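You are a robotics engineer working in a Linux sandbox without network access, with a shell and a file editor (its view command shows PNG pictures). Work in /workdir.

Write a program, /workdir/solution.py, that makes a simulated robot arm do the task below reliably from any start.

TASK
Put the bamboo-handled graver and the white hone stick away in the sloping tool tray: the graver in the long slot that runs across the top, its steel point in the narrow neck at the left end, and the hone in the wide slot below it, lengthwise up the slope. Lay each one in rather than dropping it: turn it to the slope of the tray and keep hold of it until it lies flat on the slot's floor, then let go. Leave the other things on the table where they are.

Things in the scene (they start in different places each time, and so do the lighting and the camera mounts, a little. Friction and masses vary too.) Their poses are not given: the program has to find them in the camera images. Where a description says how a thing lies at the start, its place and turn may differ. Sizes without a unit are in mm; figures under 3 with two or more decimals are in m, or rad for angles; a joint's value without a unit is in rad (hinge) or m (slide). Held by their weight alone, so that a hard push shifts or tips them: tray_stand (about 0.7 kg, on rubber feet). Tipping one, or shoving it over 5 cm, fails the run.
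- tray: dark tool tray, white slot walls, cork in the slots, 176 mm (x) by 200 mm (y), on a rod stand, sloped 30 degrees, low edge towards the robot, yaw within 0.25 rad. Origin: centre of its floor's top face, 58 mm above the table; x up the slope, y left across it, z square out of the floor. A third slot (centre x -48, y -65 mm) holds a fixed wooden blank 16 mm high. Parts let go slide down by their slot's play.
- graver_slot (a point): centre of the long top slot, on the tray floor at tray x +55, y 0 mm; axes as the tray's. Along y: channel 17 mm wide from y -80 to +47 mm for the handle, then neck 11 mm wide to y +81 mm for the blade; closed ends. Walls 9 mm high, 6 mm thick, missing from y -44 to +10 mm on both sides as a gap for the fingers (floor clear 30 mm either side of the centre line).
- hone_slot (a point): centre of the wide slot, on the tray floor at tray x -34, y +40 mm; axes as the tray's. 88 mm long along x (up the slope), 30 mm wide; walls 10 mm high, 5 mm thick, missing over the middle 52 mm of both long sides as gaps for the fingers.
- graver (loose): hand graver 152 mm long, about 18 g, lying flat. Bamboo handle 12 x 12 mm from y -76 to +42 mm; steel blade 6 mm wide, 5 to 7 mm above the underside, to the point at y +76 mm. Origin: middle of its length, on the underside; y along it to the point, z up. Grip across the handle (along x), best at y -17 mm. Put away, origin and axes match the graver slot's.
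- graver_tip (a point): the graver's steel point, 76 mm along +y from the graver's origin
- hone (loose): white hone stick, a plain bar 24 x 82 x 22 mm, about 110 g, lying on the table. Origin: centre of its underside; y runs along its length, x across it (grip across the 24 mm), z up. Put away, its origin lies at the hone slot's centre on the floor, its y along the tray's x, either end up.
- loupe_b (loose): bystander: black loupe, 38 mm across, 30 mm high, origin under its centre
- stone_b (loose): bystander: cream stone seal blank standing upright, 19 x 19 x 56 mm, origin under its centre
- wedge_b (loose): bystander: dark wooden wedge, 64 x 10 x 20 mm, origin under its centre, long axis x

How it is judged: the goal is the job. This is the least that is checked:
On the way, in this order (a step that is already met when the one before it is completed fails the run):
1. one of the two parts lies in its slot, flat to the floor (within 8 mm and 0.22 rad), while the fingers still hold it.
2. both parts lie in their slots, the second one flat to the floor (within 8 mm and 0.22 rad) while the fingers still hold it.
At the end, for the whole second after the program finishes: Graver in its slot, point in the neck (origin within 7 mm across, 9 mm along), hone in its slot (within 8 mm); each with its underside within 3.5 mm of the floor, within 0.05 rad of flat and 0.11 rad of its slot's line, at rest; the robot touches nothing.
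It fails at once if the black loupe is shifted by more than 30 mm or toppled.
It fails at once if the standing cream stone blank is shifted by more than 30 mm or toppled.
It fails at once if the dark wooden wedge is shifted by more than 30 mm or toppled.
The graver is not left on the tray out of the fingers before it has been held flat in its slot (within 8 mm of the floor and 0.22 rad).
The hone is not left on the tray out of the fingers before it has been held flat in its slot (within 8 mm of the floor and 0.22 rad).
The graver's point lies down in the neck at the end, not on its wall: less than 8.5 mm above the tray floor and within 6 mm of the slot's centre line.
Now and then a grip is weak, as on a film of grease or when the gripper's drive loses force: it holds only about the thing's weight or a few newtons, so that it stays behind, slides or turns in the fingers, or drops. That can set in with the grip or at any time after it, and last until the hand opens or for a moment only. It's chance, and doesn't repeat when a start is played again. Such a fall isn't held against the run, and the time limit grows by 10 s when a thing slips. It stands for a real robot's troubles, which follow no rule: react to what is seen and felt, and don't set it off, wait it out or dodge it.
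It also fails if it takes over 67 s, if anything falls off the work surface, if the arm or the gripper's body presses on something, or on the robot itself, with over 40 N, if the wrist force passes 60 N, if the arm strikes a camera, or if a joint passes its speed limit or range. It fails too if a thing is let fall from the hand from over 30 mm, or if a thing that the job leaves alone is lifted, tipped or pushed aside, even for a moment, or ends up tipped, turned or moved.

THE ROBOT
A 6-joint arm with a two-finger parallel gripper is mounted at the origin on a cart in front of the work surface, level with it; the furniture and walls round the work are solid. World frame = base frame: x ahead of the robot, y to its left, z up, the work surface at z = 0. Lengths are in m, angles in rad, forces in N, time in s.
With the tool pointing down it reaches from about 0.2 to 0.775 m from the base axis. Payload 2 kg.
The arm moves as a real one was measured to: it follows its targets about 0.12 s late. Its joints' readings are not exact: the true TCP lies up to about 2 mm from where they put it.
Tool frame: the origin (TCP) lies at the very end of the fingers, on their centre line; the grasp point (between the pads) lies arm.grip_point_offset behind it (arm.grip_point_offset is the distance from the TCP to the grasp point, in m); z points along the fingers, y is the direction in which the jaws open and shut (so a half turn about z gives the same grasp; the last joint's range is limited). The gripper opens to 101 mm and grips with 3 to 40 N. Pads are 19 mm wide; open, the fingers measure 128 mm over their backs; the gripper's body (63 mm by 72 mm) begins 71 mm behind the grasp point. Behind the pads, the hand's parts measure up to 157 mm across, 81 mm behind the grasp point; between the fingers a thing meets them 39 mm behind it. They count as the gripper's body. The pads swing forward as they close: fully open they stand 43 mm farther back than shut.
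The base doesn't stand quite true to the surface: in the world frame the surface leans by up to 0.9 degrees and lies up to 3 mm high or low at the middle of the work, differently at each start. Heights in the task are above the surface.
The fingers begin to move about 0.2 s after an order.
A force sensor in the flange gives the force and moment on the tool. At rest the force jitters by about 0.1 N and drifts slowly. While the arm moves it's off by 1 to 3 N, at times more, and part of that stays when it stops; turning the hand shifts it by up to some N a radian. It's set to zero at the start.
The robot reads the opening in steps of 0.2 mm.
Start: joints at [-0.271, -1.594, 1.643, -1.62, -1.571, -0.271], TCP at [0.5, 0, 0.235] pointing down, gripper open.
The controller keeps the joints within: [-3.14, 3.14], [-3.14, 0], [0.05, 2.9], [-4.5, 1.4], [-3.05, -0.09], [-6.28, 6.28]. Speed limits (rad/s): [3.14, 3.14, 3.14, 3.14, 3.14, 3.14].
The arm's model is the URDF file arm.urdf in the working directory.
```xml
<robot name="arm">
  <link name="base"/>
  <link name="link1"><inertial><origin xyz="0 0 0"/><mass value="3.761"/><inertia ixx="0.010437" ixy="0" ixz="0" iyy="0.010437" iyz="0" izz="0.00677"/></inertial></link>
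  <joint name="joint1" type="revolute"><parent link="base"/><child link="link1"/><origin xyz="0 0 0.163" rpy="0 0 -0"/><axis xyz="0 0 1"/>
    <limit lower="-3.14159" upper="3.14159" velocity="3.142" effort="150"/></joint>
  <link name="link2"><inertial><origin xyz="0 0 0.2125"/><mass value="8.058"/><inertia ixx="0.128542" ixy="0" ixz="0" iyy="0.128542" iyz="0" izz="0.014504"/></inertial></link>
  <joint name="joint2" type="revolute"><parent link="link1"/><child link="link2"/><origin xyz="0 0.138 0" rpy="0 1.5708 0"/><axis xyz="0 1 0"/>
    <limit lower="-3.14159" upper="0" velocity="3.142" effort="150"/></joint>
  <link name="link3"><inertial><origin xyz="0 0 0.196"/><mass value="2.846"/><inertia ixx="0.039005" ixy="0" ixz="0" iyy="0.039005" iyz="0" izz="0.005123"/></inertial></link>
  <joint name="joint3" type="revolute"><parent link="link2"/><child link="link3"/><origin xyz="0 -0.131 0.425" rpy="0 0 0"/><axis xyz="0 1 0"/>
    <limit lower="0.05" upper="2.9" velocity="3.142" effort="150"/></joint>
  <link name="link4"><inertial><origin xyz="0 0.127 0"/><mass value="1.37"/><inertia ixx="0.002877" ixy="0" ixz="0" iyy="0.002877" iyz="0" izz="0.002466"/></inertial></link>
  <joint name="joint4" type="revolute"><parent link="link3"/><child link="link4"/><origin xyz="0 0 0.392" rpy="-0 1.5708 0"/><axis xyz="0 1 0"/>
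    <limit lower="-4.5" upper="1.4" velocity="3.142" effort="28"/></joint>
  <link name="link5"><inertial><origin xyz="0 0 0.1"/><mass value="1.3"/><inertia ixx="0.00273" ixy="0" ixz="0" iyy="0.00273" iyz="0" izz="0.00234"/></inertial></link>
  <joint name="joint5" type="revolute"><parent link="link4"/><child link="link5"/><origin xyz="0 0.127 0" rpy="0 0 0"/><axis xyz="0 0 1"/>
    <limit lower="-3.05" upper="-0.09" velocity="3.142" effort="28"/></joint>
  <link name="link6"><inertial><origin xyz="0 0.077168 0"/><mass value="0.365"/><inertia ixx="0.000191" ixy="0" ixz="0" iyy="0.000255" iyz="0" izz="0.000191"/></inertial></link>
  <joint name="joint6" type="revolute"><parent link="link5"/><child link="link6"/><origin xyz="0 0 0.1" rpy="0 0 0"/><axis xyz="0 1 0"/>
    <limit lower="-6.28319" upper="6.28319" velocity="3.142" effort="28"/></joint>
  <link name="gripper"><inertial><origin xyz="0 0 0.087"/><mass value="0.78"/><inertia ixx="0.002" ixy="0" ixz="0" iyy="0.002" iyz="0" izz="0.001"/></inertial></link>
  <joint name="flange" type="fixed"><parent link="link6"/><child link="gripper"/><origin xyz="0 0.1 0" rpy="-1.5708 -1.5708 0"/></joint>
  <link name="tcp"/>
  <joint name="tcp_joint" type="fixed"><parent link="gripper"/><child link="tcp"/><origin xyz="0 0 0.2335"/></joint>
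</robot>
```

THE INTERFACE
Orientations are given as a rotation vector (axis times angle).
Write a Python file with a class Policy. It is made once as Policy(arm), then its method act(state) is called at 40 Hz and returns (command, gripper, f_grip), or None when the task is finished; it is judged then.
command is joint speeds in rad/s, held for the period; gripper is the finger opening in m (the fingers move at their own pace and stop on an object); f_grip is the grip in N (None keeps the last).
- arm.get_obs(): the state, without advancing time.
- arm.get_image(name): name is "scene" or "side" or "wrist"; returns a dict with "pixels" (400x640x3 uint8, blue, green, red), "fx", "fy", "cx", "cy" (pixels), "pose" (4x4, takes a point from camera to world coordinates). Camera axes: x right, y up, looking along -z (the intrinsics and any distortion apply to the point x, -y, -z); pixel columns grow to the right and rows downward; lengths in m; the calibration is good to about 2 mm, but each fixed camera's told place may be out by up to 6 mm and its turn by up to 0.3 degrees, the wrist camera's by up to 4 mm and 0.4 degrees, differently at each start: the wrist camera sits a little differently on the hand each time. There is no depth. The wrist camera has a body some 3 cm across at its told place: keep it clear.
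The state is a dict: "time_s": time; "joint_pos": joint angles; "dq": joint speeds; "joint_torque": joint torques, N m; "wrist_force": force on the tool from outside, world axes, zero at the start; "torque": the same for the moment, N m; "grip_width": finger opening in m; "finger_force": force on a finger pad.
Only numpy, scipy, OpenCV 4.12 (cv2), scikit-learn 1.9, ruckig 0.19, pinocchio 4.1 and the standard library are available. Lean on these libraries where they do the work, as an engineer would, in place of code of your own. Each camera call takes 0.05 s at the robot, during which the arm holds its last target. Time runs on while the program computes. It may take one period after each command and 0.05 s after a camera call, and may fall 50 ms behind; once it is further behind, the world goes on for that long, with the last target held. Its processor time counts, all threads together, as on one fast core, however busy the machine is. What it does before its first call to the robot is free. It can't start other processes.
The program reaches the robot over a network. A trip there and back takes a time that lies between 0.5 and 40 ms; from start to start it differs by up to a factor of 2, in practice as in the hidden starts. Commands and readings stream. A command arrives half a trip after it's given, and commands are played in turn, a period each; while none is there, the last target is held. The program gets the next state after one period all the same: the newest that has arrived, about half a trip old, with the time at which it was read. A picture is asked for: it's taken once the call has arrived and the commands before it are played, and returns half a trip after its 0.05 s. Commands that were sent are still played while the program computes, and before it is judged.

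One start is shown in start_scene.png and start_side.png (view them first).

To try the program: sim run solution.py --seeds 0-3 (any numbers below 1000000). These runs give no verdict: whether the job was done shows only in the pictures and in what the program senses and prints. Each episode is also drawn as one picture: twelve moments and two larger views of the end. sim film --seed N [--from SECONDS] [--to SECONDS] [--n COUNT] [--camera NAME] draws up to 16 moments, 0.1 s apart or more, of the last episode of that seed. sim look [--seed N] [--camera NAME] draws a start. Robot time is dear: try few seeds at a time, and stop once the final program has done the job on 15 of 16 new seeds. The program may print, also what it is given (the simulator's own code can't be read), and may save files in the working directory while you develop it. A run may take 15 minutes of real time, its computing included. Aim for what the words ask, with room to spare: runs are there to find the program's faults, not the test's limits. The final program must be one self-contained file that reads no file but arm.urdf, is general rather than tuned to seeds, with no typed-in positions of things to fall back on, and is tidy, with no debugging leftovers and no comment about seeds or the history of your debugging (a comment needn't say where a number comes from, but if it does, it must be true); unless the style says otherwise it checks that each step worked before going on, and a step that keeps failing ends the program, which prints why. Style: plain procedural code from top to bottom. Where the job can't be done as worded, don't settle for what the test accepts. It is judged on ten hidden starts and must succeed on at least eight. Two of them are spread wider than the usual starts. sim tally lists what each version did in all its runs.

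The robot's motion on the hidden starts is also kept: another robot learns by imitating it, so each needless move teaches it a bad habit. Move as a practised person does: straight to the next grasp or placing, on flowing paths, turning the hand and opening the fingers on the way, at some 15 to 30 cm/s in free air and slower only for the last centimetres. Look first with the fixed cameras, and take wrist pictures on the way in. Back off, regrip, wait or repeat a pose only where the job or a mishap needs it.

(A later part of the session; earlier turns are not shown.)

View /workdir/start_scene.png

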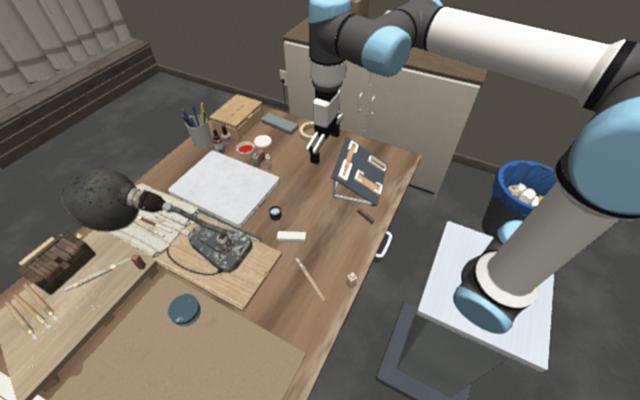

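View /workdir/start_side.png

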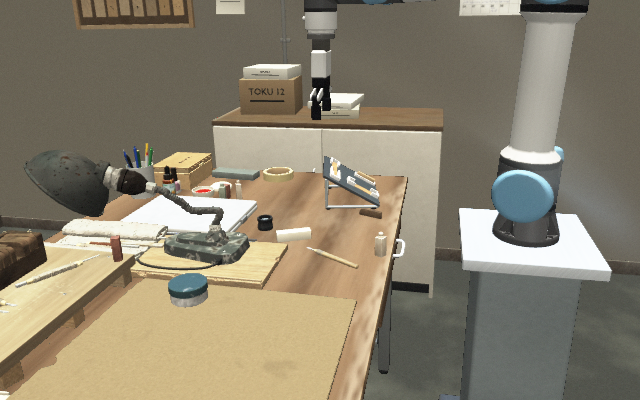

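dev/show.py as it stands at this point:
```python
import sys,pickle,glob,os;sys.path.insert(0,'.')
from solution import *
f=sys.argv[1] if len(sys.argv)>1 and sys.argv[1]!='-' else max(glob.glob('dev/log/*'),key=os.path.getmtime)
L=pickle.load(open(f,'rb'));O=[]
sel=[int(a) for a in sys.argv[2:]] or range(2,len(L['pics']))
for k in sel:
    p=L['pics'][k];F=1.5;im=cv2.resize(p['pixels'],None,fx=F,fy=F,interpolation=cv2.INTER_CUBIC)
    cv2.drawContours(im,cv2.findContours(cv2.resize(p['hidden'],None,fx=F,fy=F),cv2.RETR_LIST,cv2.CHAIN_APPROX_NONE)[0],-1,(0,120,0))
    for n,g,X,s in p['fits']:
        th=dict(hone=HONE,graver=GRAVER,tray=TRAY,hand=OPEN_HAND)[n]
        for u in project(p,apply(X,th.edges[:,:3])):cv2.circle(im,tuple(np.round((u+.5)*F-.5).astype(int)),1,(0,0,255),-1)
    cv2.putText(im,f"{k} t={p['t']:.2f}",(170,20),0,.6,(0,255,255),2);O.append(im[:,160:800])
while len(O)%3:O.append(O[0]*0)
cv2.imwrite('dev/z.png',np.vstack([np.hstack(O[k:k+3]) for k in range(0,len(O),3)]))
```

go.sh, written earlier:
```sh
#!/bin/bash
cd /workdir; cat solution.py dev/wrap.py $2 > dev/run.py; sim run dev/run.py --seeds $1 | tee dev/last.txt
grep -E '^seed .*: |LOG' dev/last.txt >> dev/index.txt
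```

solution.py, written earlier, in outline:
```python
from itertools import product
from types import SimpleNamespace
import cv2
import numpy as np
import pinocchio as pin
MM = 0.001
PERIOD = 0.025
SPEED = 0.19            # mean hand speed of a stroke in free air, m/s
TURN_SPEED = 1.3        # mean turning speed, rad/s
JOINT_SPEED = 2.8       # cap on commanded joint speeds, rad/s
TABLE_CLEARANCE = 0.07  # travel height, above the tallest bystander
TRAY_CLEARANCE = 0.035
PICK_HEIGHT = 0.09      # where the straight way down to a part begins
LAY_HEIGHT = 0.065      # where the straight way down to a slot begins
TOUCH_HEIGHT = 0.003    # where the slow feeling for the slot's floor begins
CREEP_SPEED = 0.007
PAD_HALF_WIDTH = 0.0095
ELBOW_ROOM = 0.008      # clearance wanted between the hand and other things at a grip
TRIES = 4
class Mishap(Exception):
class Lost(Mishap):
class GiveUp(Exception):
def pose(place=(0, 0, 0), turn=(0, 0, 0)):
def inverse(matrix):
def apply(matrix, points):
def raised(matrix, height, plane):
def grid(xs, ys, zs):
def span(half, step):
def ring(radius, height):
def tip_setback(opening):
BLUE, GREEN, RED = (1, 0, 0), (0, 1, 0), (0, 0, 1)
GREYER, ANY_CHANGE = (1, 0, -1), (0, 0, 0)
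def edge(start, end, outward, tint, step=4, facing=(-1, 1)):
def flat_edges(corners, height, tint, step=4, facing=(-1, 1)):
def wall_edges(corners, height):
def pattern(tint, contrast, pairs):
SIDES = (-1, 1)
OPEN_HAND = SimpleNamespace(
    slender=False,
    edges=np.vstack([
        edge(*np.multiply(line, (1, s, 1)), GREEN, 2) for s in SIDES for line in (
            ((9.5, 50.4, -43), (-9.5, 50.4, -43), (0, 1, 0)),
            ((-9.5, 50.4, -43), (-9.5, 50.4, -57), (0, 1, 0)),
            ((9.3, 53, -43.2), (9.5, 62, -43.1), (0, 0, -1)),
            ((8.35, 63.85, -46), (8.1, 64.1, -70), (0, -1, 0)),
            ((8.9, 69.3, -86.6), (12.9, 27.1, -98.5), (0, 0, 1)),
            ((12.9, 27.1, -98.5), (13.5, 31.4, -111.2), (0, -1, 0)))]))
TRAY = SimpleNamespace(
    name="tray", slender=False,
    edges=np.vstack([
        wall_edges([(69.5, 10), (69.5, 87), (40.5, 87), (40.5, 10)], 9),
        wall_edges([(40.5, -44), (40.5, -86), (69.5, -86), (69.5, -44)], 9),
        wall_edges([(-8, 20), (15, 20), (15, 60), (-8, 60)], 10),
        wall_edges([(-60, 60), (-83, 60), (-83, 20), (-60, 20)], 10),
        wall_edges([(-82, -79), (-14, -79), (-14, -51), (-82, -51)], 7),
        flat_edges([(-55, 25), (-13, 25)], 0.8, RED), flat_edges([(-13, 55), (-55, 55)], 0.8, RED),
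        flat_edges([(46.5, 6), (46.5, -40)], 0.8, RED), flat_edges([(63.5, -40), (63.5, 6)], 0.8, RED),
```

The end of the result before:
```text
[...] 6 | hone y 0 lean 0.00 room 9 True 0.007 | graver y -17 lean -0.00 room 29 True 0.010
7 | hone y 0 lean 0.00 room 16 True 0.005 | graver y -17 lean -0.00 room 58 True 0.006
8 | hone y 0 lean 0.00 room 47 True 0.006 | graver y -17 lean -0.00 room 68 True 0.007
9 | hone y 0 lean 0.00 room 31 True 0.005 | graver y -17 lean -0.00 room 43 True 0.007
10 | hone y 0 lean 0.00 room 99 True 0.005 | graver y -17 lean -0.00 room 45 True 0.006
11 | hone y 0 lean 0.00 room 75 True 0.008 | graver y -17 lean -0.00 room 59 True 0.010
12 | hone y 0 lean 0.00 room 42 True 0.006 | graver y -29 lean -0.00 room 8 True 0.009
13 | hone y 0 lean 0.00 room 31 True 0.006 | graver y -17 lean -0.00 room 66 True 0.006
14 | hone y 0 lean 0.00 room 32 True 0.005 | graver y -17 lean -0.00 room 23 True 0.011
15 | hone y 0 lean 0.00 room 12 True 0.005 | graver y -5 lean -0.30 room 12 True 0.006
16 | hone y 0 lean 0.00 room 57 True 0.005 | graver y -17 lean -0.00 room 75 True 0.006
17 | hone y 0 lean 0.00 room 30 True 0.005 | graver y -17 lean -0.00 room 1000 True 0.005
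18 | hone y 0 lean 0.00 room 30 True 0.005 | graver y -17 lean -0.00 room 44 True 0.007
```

```bash
cd /workdir; dev/go.sh 2,9-17 > /dev/null; cat > dev/sum.sh <<'E'
grep -E '^seed .*: |peaks|Mishap|Giving|Trace|Error|in_slot|LOG|TAMPER' dev/last.txt | grep -v drawn | sed -E 's/.*wrist_N.: /    N /; s/\[\] 0//' | awk '/^seed/{printf "\n%s\n",$0;next}{gsub(/^ +/,"");gsub(/in_slot /,"");printf "%s; ",$0}'; echo; grep choose_grip dev/last.txt | grep -vE 'tcp \[ *-?0\. +(-17|-?0)\. '
E
bash dev/sum.sh
```

```text

seed 2: ran (16.22 s, 0.82 s of it while the program computed)
N 10.32, 'joint_speed': 0.36}; 5.8 True [-0.  -0.   1.2] [0.96, 0.89] ; 6.6 True [-0.2 -2.9  1.4] [0.88, 0.86] ; 13.7 True [ 0.1 -0.2  0.9] [0.89, 0.9] ; 14.6 True [-3.3 -0.3  1. ] [0.62, 0.79] ; LOG dev/log/15909749.pkl; 
seed 9: ran (35.5 s, 0.88 s of it while the program computed)
N 12.71, 'joint_speed': 0.83}; 8.4 False [0.1 4.8 5.9] [0.68, 0.25, 0.22] ; 9.8 False [0.2 0.6 7.2] [0.91, 0.89] ; 11.1 False [0.1 0.9 7.1] [0.87, 0.89] ; 12.3 False [ 0.2 -0.8 13.1] [0.93, 0.74] ; Mishap with the hone: it does not go into its slot.; 24.8 True [ 0.1 -0.3  1.3] [0.81, 0.8] ; 25.6 True [-0.6 -3.   1.3] [0.34, 0.67] ; 33.0 True [ 0.2 -0.1  0.7] [0.93, 0.91] ; 33.8 True [-2.9  0.   1. ] [0.56, 0.84] ; LOG dev/log/15924356.pkl; 
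seed 10: ran (17.9 s, 0.85 s of it while the program computed)
N 9.82, 'joint_speed': 0.68}; 6.2 True [ 0.  -0.1  0.6] [0.84, 0.84] ; 7.1 True [-0.2 -2.6  0.8] [0.95, 0.95] ; 15.4 True [ 0.1 -0.1  0.9] [0.9, 0.9] ; 16.2 True [-2.4  0.   0.9] [0.54, 0.72] ; LOG dev/log/15909974.pkl; 
seed 11: ran (30.17 s, 0.81 s of it while the program computed)
N 13.58, 'joint_speed': 0.29}; 7.3 True [-0.   0.1 -0.7] [0.78, 0.78] ; 8.2 False [-0.1 -5.2 -0.5] [0.47, 0.73] ; Mishap with the hone: it did not stay in its slot.; 13.8 True [ 0.   0.1 -0.7] [0.94, 0.88] ; 14.7 False [-0.1 -5.1 -0.4] [0.46, 0.73] ; Mishap with the hone: it did not stay in its slot.; 20.4 True [ 0.  -0.  -0.8] [0.93, 0.88] ; 21.2 False [-0.1 -5.2 -0.5] [0.46, 0.72] ; Mishap with the hone: it did not stay in its slot.; 26.9 True [-0.   0.1 -0.6] [0.88, 0.92] ; 27.7 False [-0.1 -5.1 -0.3] [0.46, 0.73] ; Mishap with the hone: it did not stay in its slot.; Giving up: the hone could not be put away in 4 tries.; LOG dev/log/15921784.pkl; 
seed 12: ran (15.92 s, 0.74 s of it while the program computed)
N 12.34, 'joint_speed': 0.82}; 5.8 True [-0.  -0.2  0.8] [0.94, 0.82] ; 6.7 True [-0.3 -2.4  0.9] [0.36, 0.85] ; 13.4 True [ 0.1 -0.3  0.7] [0.91, 0.91] ; 14.2 True [-2.9 -0.3  0.9] [0.52, 0.8] ; LOG dev/log/15920718.pkl; 
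seed 13: ran (16.67 s, 0.78 s of it while the program computed)
N 10.85, 'joint_speed': 0.34}; 6.0 True [0.  0.2 0.6] [0.86, 0.82] ; 6.8 True [ 0.2 -2.5  0.6] [0.95, 0.95] ; 14.2 True [ 0.1 -0.   0.5] [0.9, 0.88] ; 15.0 True [-2.8  0.1  0.5] [0.56, 0.79] ; LOG dev/log/15921948.pkl; 
seed 14: ran (17.93 s, 0.76 s of it while the program computed)
N 13.53, 'joint_speed': 0.52}; 8.0 True [-0.  -0.8  1. ] [0.9, 0.93] ; 8.9 True [-0.2 -2.8  1. ] [0.88, 0.89] ; 15.4 True [ 0.1 -0.1  0.4] [0.86, 0.85] ; 16.3 True [-2.4 -0.2  0.6] [0.62, 0.77] ; LOG dev/log/15933121.pkl; 
seed 15: ran (18.01 s, 0.74 s of it while the program computed)
N 11.94, 'joint_speed': 0.62}; 7.9 True [0.  0.1 2.7] [0.78, 0.78] ; 8.8 True [ 0.2 -3.2  2.8] [0.31, 0.59] ; 15.5 True [ 0.2 -0.1  1. ] [0.91, 0.91] ; 16.4 True [-3.5 -0.6  1.1] [0.4, 0.73] ; LOG dev/log/15934694.pkl; 
seed 16: ran (19.49 s, 0.71 s of it while the program computed)
N 9.42, 'joint_speed': 0.49}; Mishap with the hone: it slipped out of the fingers.; 9.0 True [ 0.  -0.2  1.2] [0.97, 0.85] ; 9.9 True [ 0.1 -2.1  1.3] [0.87, 0.88] ; 17.0 True [ 0.2 -0.4  1.6] [0.89, 0.9] ; 17.8 True [-3.  -0.4  1.5] [0.35, 0.81] ; LOG dev/log/15942536.pkl; 
seed 17: ran (18.62 s, 0.81 s of it while the program computed)
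N 9.06, 'joint_speed': 0.31}; 8.6 True [0.  0.2 0.8] [0.88, 0.8] ; 9.4 True [-0.2 -2.7  0.8] [0.46, 0.93] ; 16.1 True [ 0.3 -0.4  0.3] [0.91, 0.91] ; 17.0 True [-2.9 -0.5  0.7] [0.58, 0.73] ; LOG dev/log/15938534.pkl; 
    8.8 choose_grip graver tcp [ 0.  -5.   2.8] lean -0.00 [] 0
    9.9 choose_grip graver tcp [ 0.  -5.2  5.7] lean -0.30 [] 0
```

```bash
cd /workdir; awk '/^seed 11/,/8.2 in_slot/' dev/last.txt | head -20; awk '/^seed 15: /,/8.8 in_slot/' dev/last.txt; awk '/^seed 9: /,/25.6 in_slot/' dev/last.txt; python dev/show.py dev/log/15921784.pkl 3 4 5 6 7 2; cp dev/z.png dev/a.png;  python dev/show.py dev/log/15924356.pkl 4 5 6 7 8 9 10 11 12
```

View /workdir/dev/a.png

View /workdir/dev/z.png

```text
seed 11: ran (30.17 s, 0.81 s of it while the program computed)
  peaks (forces smoothed over 0.04 s; joint_speed as a share of its limit): {'wrist_N': 13.58, 'joint_speed': 0.29}
  printed:
    0.0 find_on_table hone 0.94 [] 0
    0.0 find_on_table graver 1.00 [] 0
    0.0 choose_grip hone tcp [-0.  0.  4.] lean 0.00 [] 0
    2.3 see_lying hone 0.91 [ -0.1   4.1   0.6   0.1  -0.  -16.2] [0.91] 1
    4.0 see_held True [-0.2  0.5  0.1] [0.99, 0.9] 2
    5.9 see_held True [ 1.7 -1.5 -0.2] [0.93, 0.79] 2
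    5.9 see_tray [ 495.6 -208.4   55.6] [0.93] 1
    7.3 see_held True [ 1.7 -1.6 -0.3] [0.78, 0.78] 2
    7.3 in_slot True [-0.   0.1 -0.7] [0.78, 0.78] [] 0
    8.2 in_slot False [-0.1 -5.2 -0.5] [0.47, 0.73] [] 0
seed 11 drawn, picture: /workdir/pics/film_48_11.png
seed 12 drawn, picture: /workdir/pics/film_48_12.png
seed 13 drawn, picture: /workdir/pics/film_48_13.png
seed 14 drawn, picture: /workdir/pics/film_48_14.png
seed 15 drawn, picture: /workdir/pics/film_48_15.png
seed 16 drawn, picture: /workdir/pics/film_48_16.png
seed 17 drawn, picture: /workdir/pics/film_48_17.png
seed 15: ran (18.01 s, 0.74 s of it while the program computed)
  peaks (forces smoothed over 0.04 s; joint_speed as a share of its limit): {'wrist_N': 11.94, 'joint_speed': 0.62}
  printed:
    0.0 find_on_table hone 0.98 [] 0
    0.0 find_on_table graver 1.00 [] 0
    0.0 choose_grip hone tcp [-0.  0.  4.] lean 0.00 [] 0
    2.6 see_lying hone 0.79 [-1.1 -3.3  0.6  0.1 -0.  13.3] [0.79] 1
    4.3 see_held True [-0.6 -0.3  0.1] [0.99, 0.87] 2
    7.0 see_held True [-1.1  0.2  0.2] [0.86, 0.76] 2
    7.0 see_tray [ 524.7 -283.6   51.1] [0.88] 1
    7.9 see_held True [-1.1  0.1  0.2] [0.78, 0.78] 2
    7.9 in_slot True [0.  0.1 2.7] [0.78, 0.78] [] 0
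    8.8 in_slot True [ 0.2 -3.2  2.8] [0.31, 0.59] [] 0
seed 9: ran (35.5 s, 0.88 s of it while the program computed)
  peaks (forces smoothed over 0.04 s; joint_speed as a share of its limit): {'wrist_N': 12.71, 'joint_speed': 0.83}
  printed:
    0.0 find_on_table hone 0.95 [] 0
    0.0 find_on_table graver 1.00 [] 0
    0.0 choose_grip hone tcp [-0.  0.  4.] lean 0.00 [] 0
    2.9 see_lying hone 0.97 [-4.   2.8 -0.7 -0.  -0.   9.9] [0.97] 1
    4.6 see_held True [ 0.2 -0.8  0.1] [1.0, 0.95] 2
    7.3 see_held True [-0.5 -0.   0.2] [0.9, 0.86] 2
    7.3 see_tray [ 570.9 -204.9   57.4] [0.89] 1
    8.4 see_held True [ -5.3   4.  139.6] [0.68, 0.25, 0.22] 20
    8.4 in_slot False [0.1 4.8 5.9] [0.68, 0.25, 0.22] [] 0
    9.0 see_held True [ -2.    0.6 139.3] [0.87, 0.8] 2
    9.0 see_tray [ 570.8 -204.9   57.6] [0.83] 1
    9.8 see_held True [ -2.3   1.7 139.4] [0.91, 0.89] 2
    9.8 in_slot False [0.2 0.6 7.2] [0.91, 0.89] [] 0
    10.3 see_held True [ -2.3   1.8 139.4] [0.92, 0.9] 2
    10.3 see_tray [ 570.8 -204.8   57.6] [0.94] 1
    11.1 see_held True [ -2.6   3.2 139.5] [0.87, 0.89] 2
    11.1 in_slot False [0.1 0.9 7.1] [0.87, 0.89] [] 0
    11.7 see_held True [ -2.7   3.3 139.5] [0.9, 0.9] 2
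    11.7 see_tray [ 570.8 -204.8   57.6] [0.93] 1
    12.3 see_held True [ -1.9   6.8 139.8] [0.93, 0.74] 2
    12.3 in_slot False [ 0.2 -0.8 13.1] [0.93, 0.74] [] 0
    Mishap with the hone: it does not go into its slot.
    18.5 see_lying hone 1.00 [ 0.2  1.9 -0.4 -0.1 -0.  -3.6] [1.0] 1
    18.5 choose_grip hone tcp [-0.  0.  4.] lean 0.00 [] 0
    19.3 see_lying hone 0.98 [-0.   0.2 -0.4  0.  -0.   0.9] [0.98] 1
    21.0 see_held True [ 0.2 -0.6  0.1] [1.0, 0.94] 2
    23.7 see_held True [-0.4 -0.   0.2] [0.93, 0.89] 2
    23.7 see_tray [ 571.2 -205.    57.4] [0.88] 1
    24.8 see_held True [-0.1 -0.3  0.1] [0.81, 0.8] 2
    24.8 in_slot True [ 0.1 -0.3  1.3] [0.81, 0.8] [] 0
    25.6 in_slot True [-0.6 -3.   1.3] [0.34, 0.67] [] 0
```

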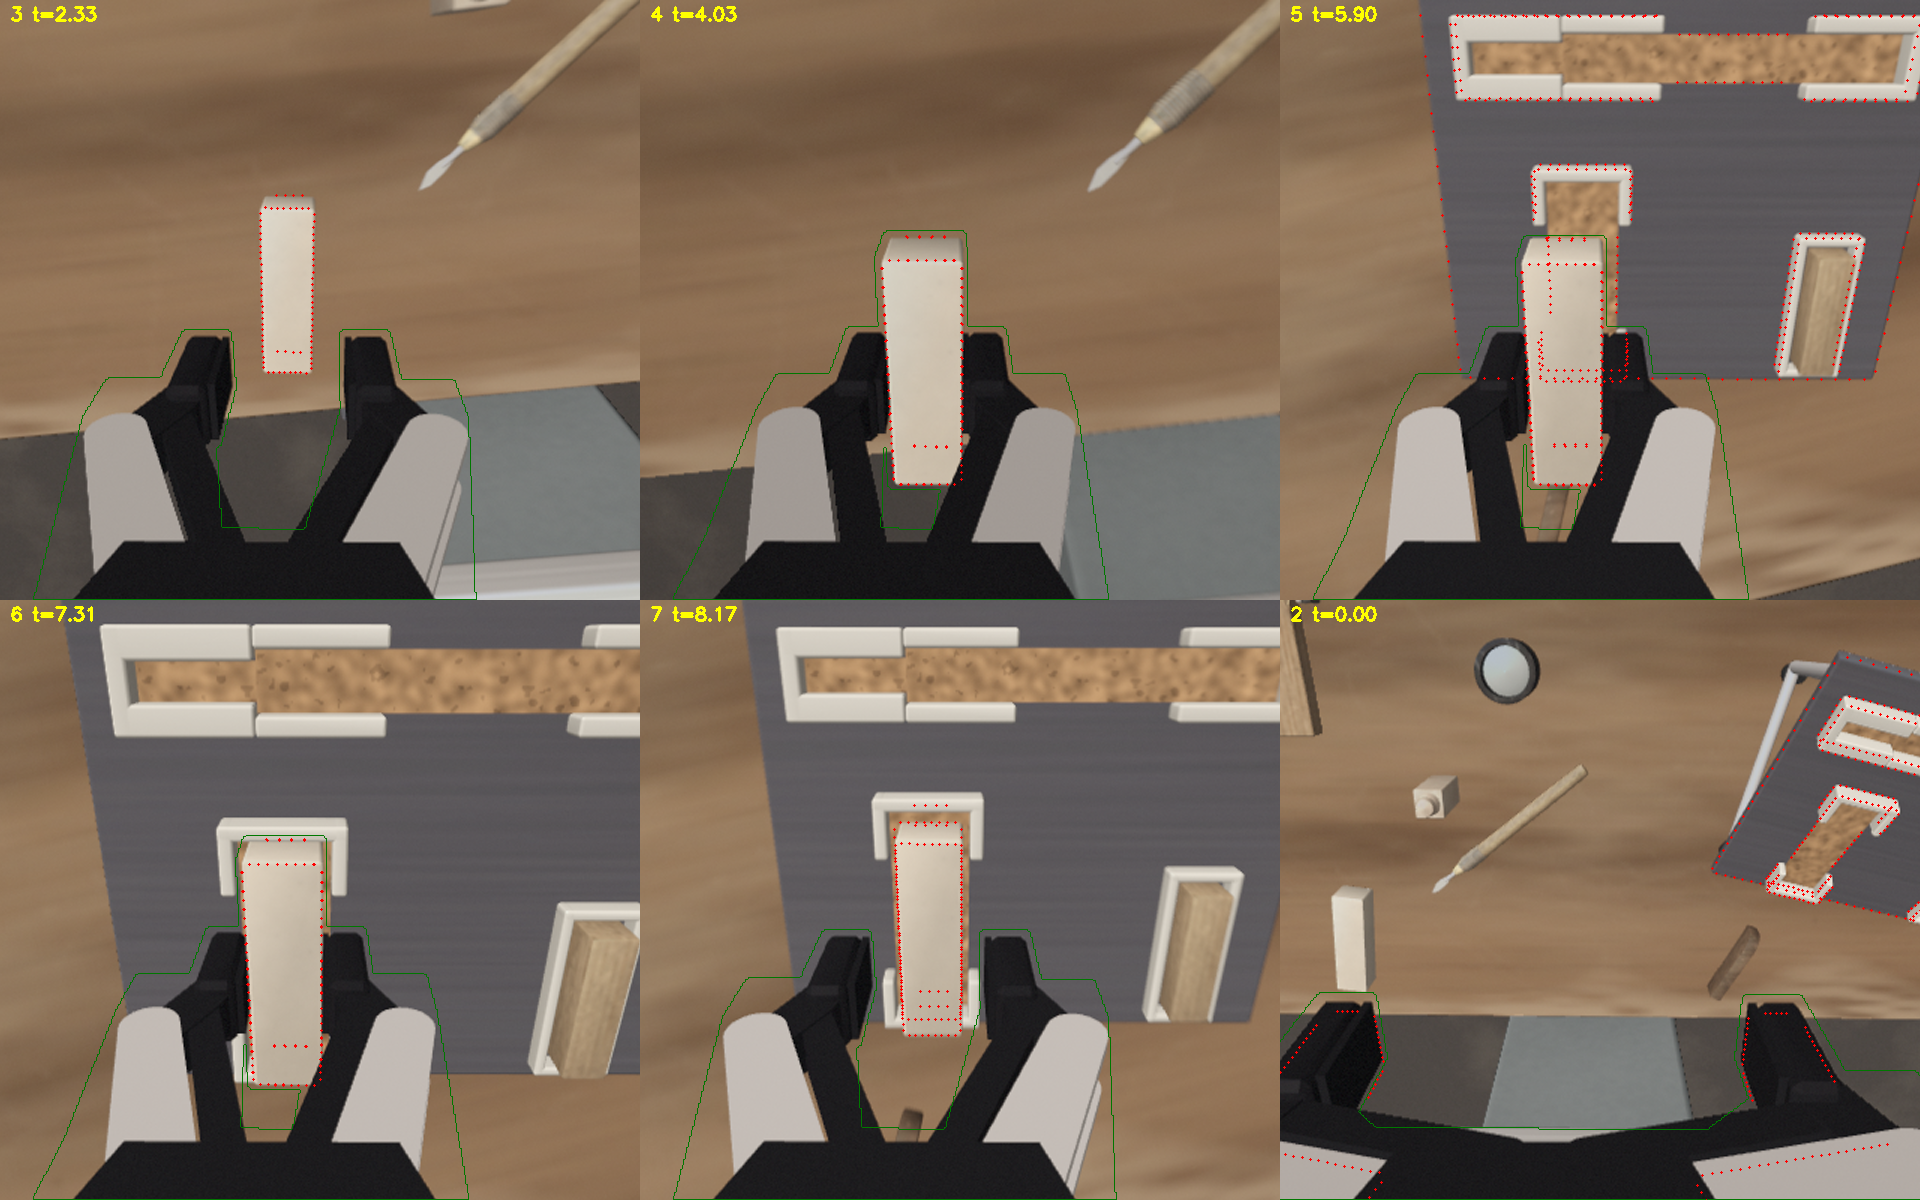

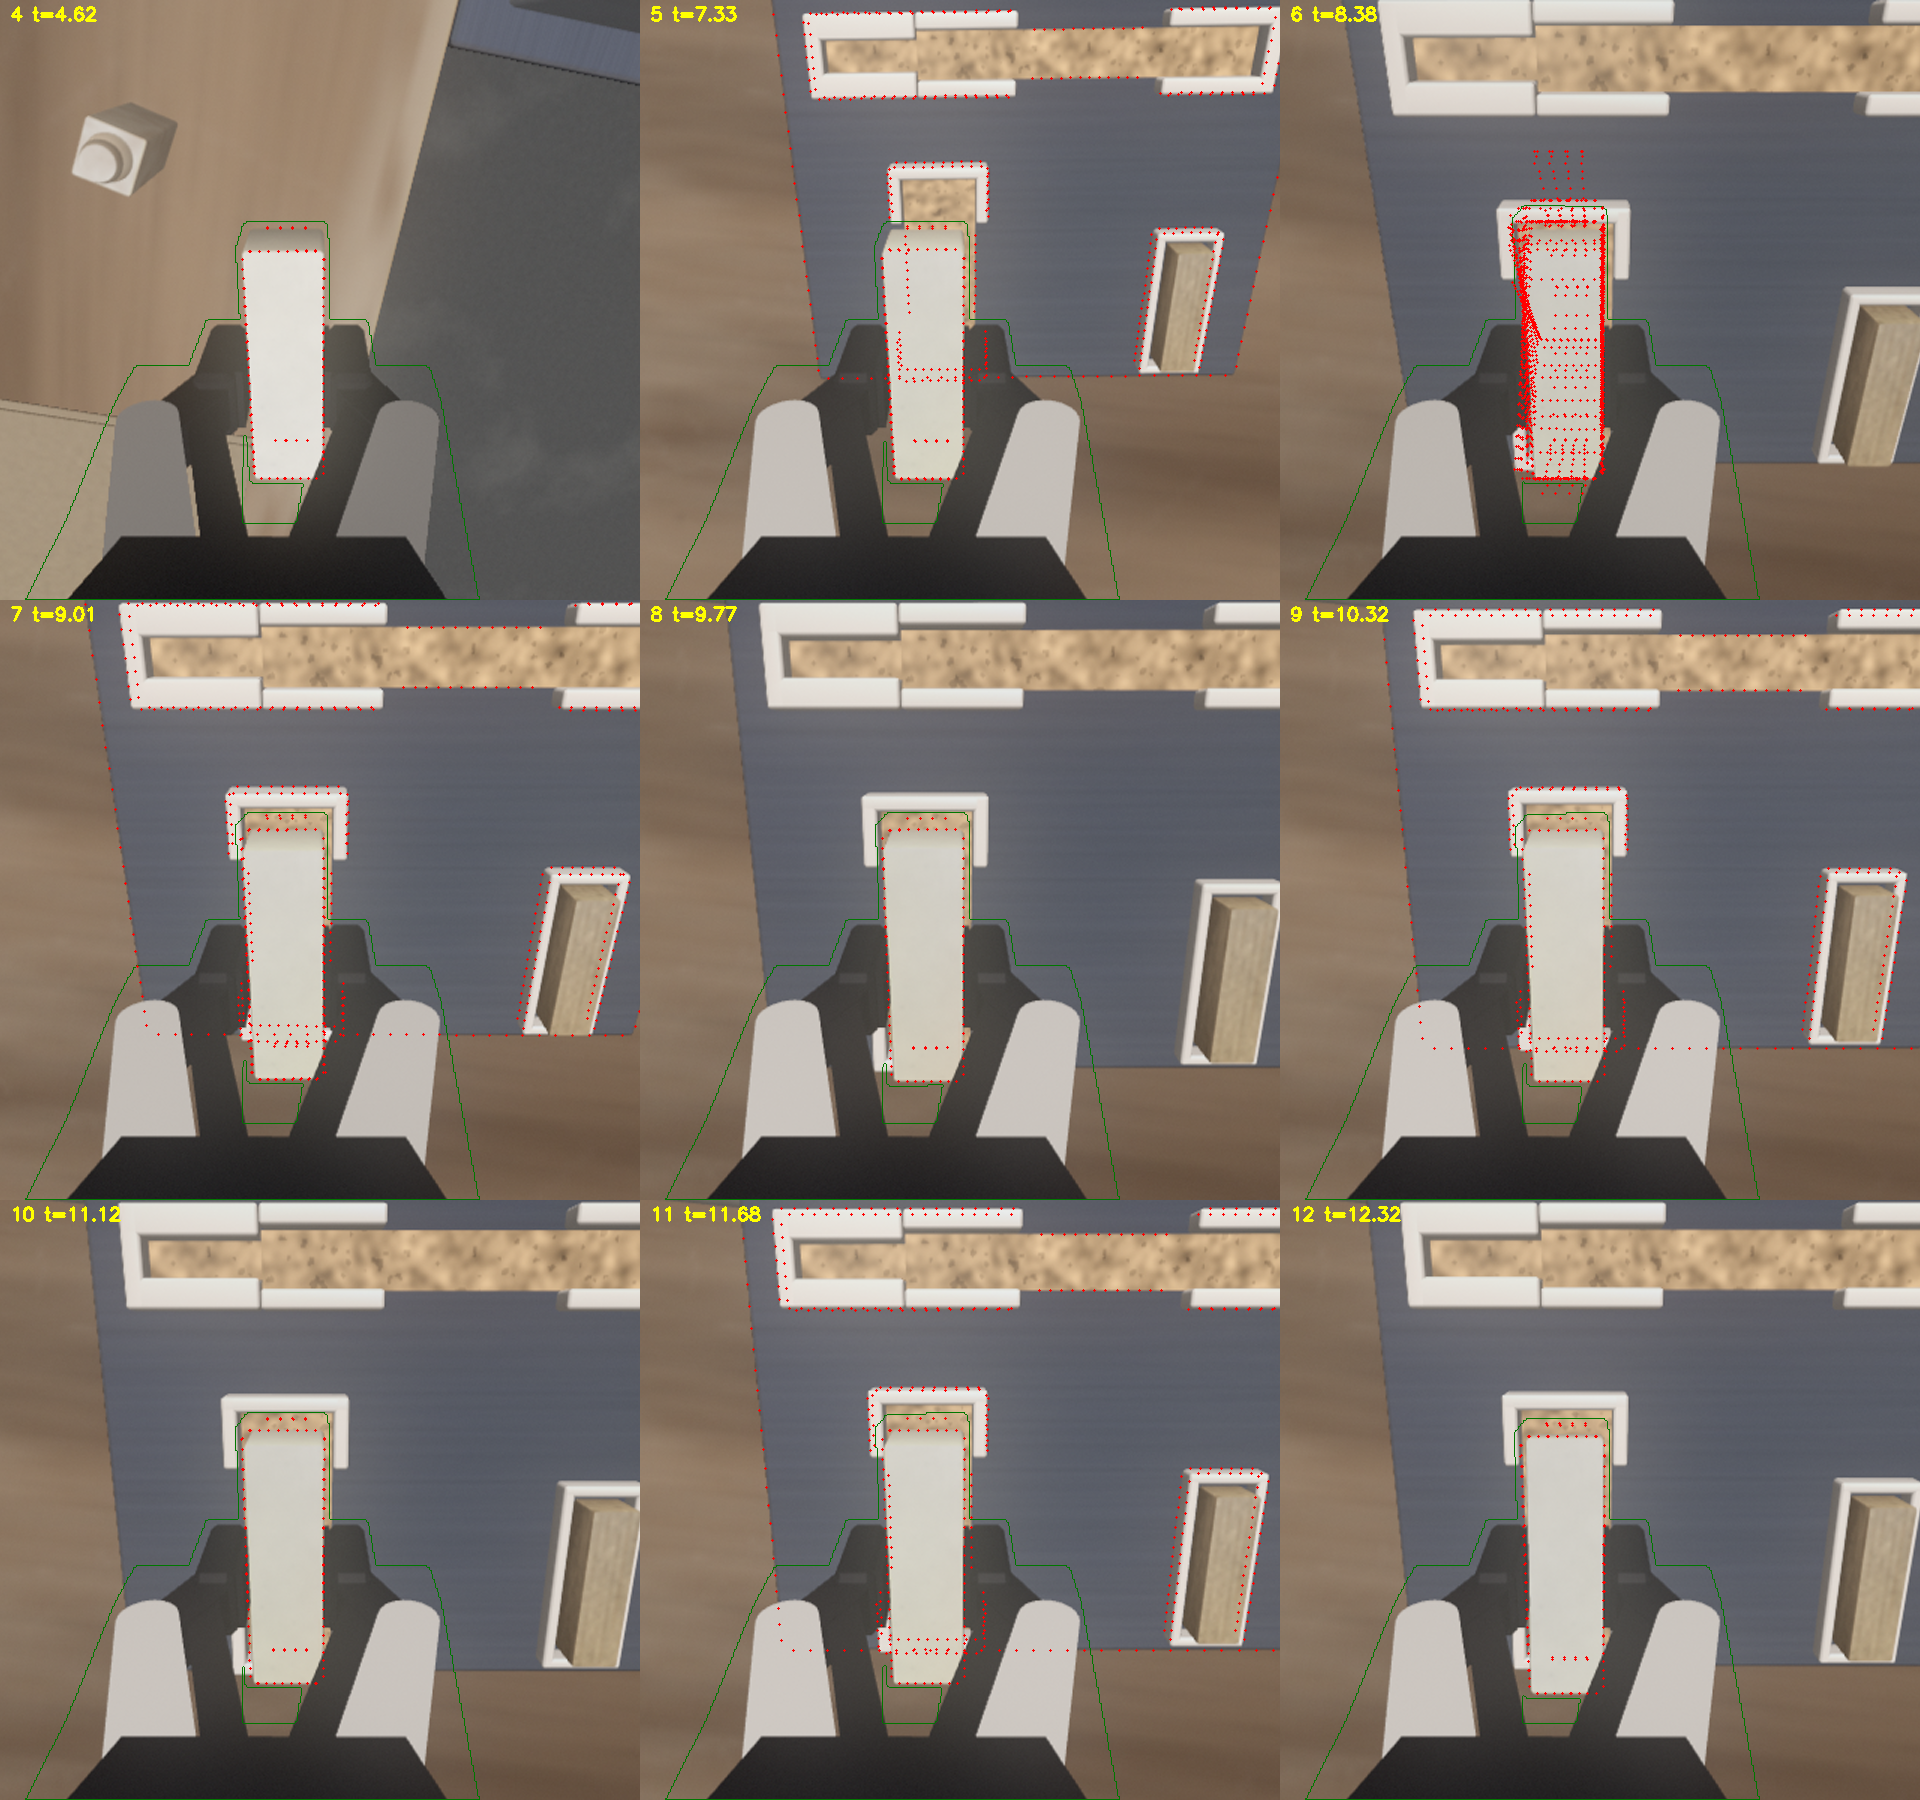

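```bash
cd /workdir; cat > dev/cal6.py <<'E'
import sys,pickle,glob,time;sys.path.insert(0,'.')
from solution import *
np.set_printoptions(precision=1,suppress=True,linewidth=190,floatmode='fixed')
def vec(T): return np.r_[T[:3,3],pin.log3(T[:3,:3])]*1000
def model(ty,tz,fy,fz,w=11.6):
    top=[(w,-ty),(w,ty),(-w,ty),(-w,-ty),(w,-ty)];foot=[(12,-fy),(12,fy),(-12,fy),(-12,-fy),(12,-fy)]
    return np.vstack([flat_edges(top,tz,ANY_CHANGE,3,(-1,.06)),flat_edges(foot,fz,ANY_CHANGE,3,(.06,1))])
D=[]
for f in sorted(glob.glob('dev/log/*')):
    L=pickle.load(open(f,'rb'));P=[p for p in L['pics'] if p['part']=='hone'][:3]
    if len(P)<3 or not any(x[0]=='tray' for x in P[1]['fits']):continue
    tray=[x[2] for x in P[1]['fits'] if x[0]=='tray'][0];g=min([grip(HONE,t) for t in(0,np.pi)],key=lambda g:abs(g-P[0]['held']).sum())
    h=(inverse(tray)@P[2]['hand']@g)[2,3]*1000-.8
    for p in P:prepare(p);hide_hand(p,p['width'])
    D.append((f,-h,P,g))
for par in eval(sys.argv[1]):
    HONE.edges=model(*par);R=[]
    for f,h,P,g in D:
        r=[]
        for p in P:
            G=p['hand']@g;sg=np.sign((inverse(G)@p['pose'])[1,3]);s1,l=fit(p,HONE,G,[1e-3,.004,.003,.04,1e-4,.01]);s2,m=fit(p,HONE,G,[1e-3,.003,.002,.002,1e-4,.01])
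            r+=[s1*10,vec(inverse(G)@l)[3]*sg,s2*10,vec(inverse(G)@m)[1]*sg,vec(inverse(G)@m)[2]-h]
        R.append(r)
        if len(sys.argv)>2:print(f[8:16],np.array(r))
    print(par,'\n',np.mean(R,0),'\n',np.std(R,0))
E
python dev/cal6.py '[(40.6,22,41,.5)]' v;  python dev/cal6.py '[(41,21.5,41,.5),(40.6,22,41,0),(40.6,22,40.6,.5)]'
```

```text
15370535 [  9.8   4.6   9.8  -0.7  -0.7   9.9   4.3   9.9  -0.7  -0.7   9.5 -19.4   9.6   2.1   2.4]
15370611 [ 10.0  -2.1  10.0  -0.2  -1.2  10.0  -2.2  10.0  -0.2  -1.3   9.6 -19.6   9.6   1.8   1.0]
15371782 [  9.9   1.2   9.9  -0.5  -0.6   9.9   1.2  10.0  -0.6  -0.7   9.1 -17.3   9.2   1.9   1.9]
15373938 [ 9.2  0.8  9.7 -0.6 -1.1  9.8 -2.4  9.8 -0.5 -0.9  9.5 -8.6  9.6  0.5  0.4]
15381235 [  9.9   7.6   9.1  -0.7  -0.8  10.0   6.3  10.0  -0.7  -0.8   9.2 -16.1   9.2   1.9   2.1]
15381608 [  9.9 -12.0   9.7   0.1  -0.5  10.0  -8.7   9.2  -0.1  -0.7   9.3 -14.7   9.2   1.2   0.5]
15381703 [  9.8  -2.6   9.8  -0.3  -0.6   9.6   3.0   9.6  -0.6  -1.0   9.4 -23.5   9.3   2.5   2.6]
15384560 [  9.6  -4.4   9.6  -0.2  -0.4   9.1  -0.9   9.1  -0.4  -0.7   9.5 -17.1   9.4   1.8   1.9]
15909749 [  9.2   5.9  10.0  -1.1  -1.0   9.7   2.5   9.9  -1.0  -1.0   9.5 -10.1   9.6   0.7   1.5]
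15909974 [  9.8   5.9   9.7  -0.9  -1.0  10.0   4.7  10.0  -0.8  -1.0   9.8 -15.0   9.7   1.4   1.4]
15920718 [  9.8   2.4   9.7  -0.5  -0.5   9.9   5.2   9.9  -1.0  -1.2   9.8 -16.5   9.6   2.0   2.1]
15921784 [ 9.9  2.1  9.9 -0.7 -0.5  9.9  3.5  9.9 -0.6 -0.4  7.3  5.0  8.5 -1.0 -0.7]
15921948 [10.0  5.2 10.0 -1.1 -1.3 10.0  5.2 10.0 -1.1 -1.3  8.8 -9.6  8.7  1.1  1.2]
15924356 [ 10.0   5.1  10.0  -0.7  -0.3   9.9   5.9   9.9  -1.1  -0.6   8.6 -12.8   8.3   2.5   3.3]
15933121 [10.0 -2.0 10.0 -0.4  2.4  9.1  5.1  9.1 -0.2 -0.1  9.2 -9.4  8.9  2.5  2.8]
15934694 [  9.9   4.5   9.9  -0.3   0.5  10.0   6.7  10.0  -0.6   0.2   9.3 -24.3   9.4   3.4   4.4]
15938534 [  9.0   3.8   8.7  -0.8  -3.2   9.9  -6.0   9.9   0.9  -1.4   9.4 -27.2   8.6   2.9   0.5]
15942536 [ 10.0   3.2   9.2  -0.7  -0.1   9.9   5.6   9.9  -1.0  -0.3   9.5 -14.9   9.8   1.9   2.5]
(40.6, 22, 41, 0.5) 
 [  9.8   1.6   9.7  -0.6  -0.6   9.8   2.2   9.8  -0.6  -0.8   9.2 -15.1   9.2   1.7   1.8] 
 [0.3 4.7 0.3 0.3 1.0 0.3 4.4 0.3 0.5 0.4 0.6 7.0 0.4 1.0 1.2]
(41, 21.5, 41, 0.5) 
 [  9.8   2.2   9.7  -0.5  -0.5   9.8   2.8   9.8  -0.6  -0.7   9.3 -14.9   9.2   1.7   1.8] 
 [0.2 4.8 0.3 0.3 1.0 0.3 4.5 0.3 0.5 0.4 0.4 7.2 0.4 1.0 1.2]
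(40.6, 22, 41, 0) 
 [  9.8   3.3   9.7  -0.8  -0.8   9.8   4.0   9.7  -0.8  -1.0   9.2 -13.4   9.2   1.5   1.6] 
 [0.3 4.7 0.3 0.3 1.0 0.3 4.5 0.3 0.5 0.4 0.6 7.4 0.5 1.0 1.2]
(40.6, 22, 40.6, 0.5) 
 [  9.9  -2.8   9.8   0.0   0.0   9.8  -2.5   9.8  -0.0  -0.2   9.3 -19.9   9.0   2.3   2.2] 
 [0.2 4.5 0.3 0.3 1.0 0.3 4.4 0.3 0.5 0.4 0.4 7.3 0.8 0.9 1.3]
```

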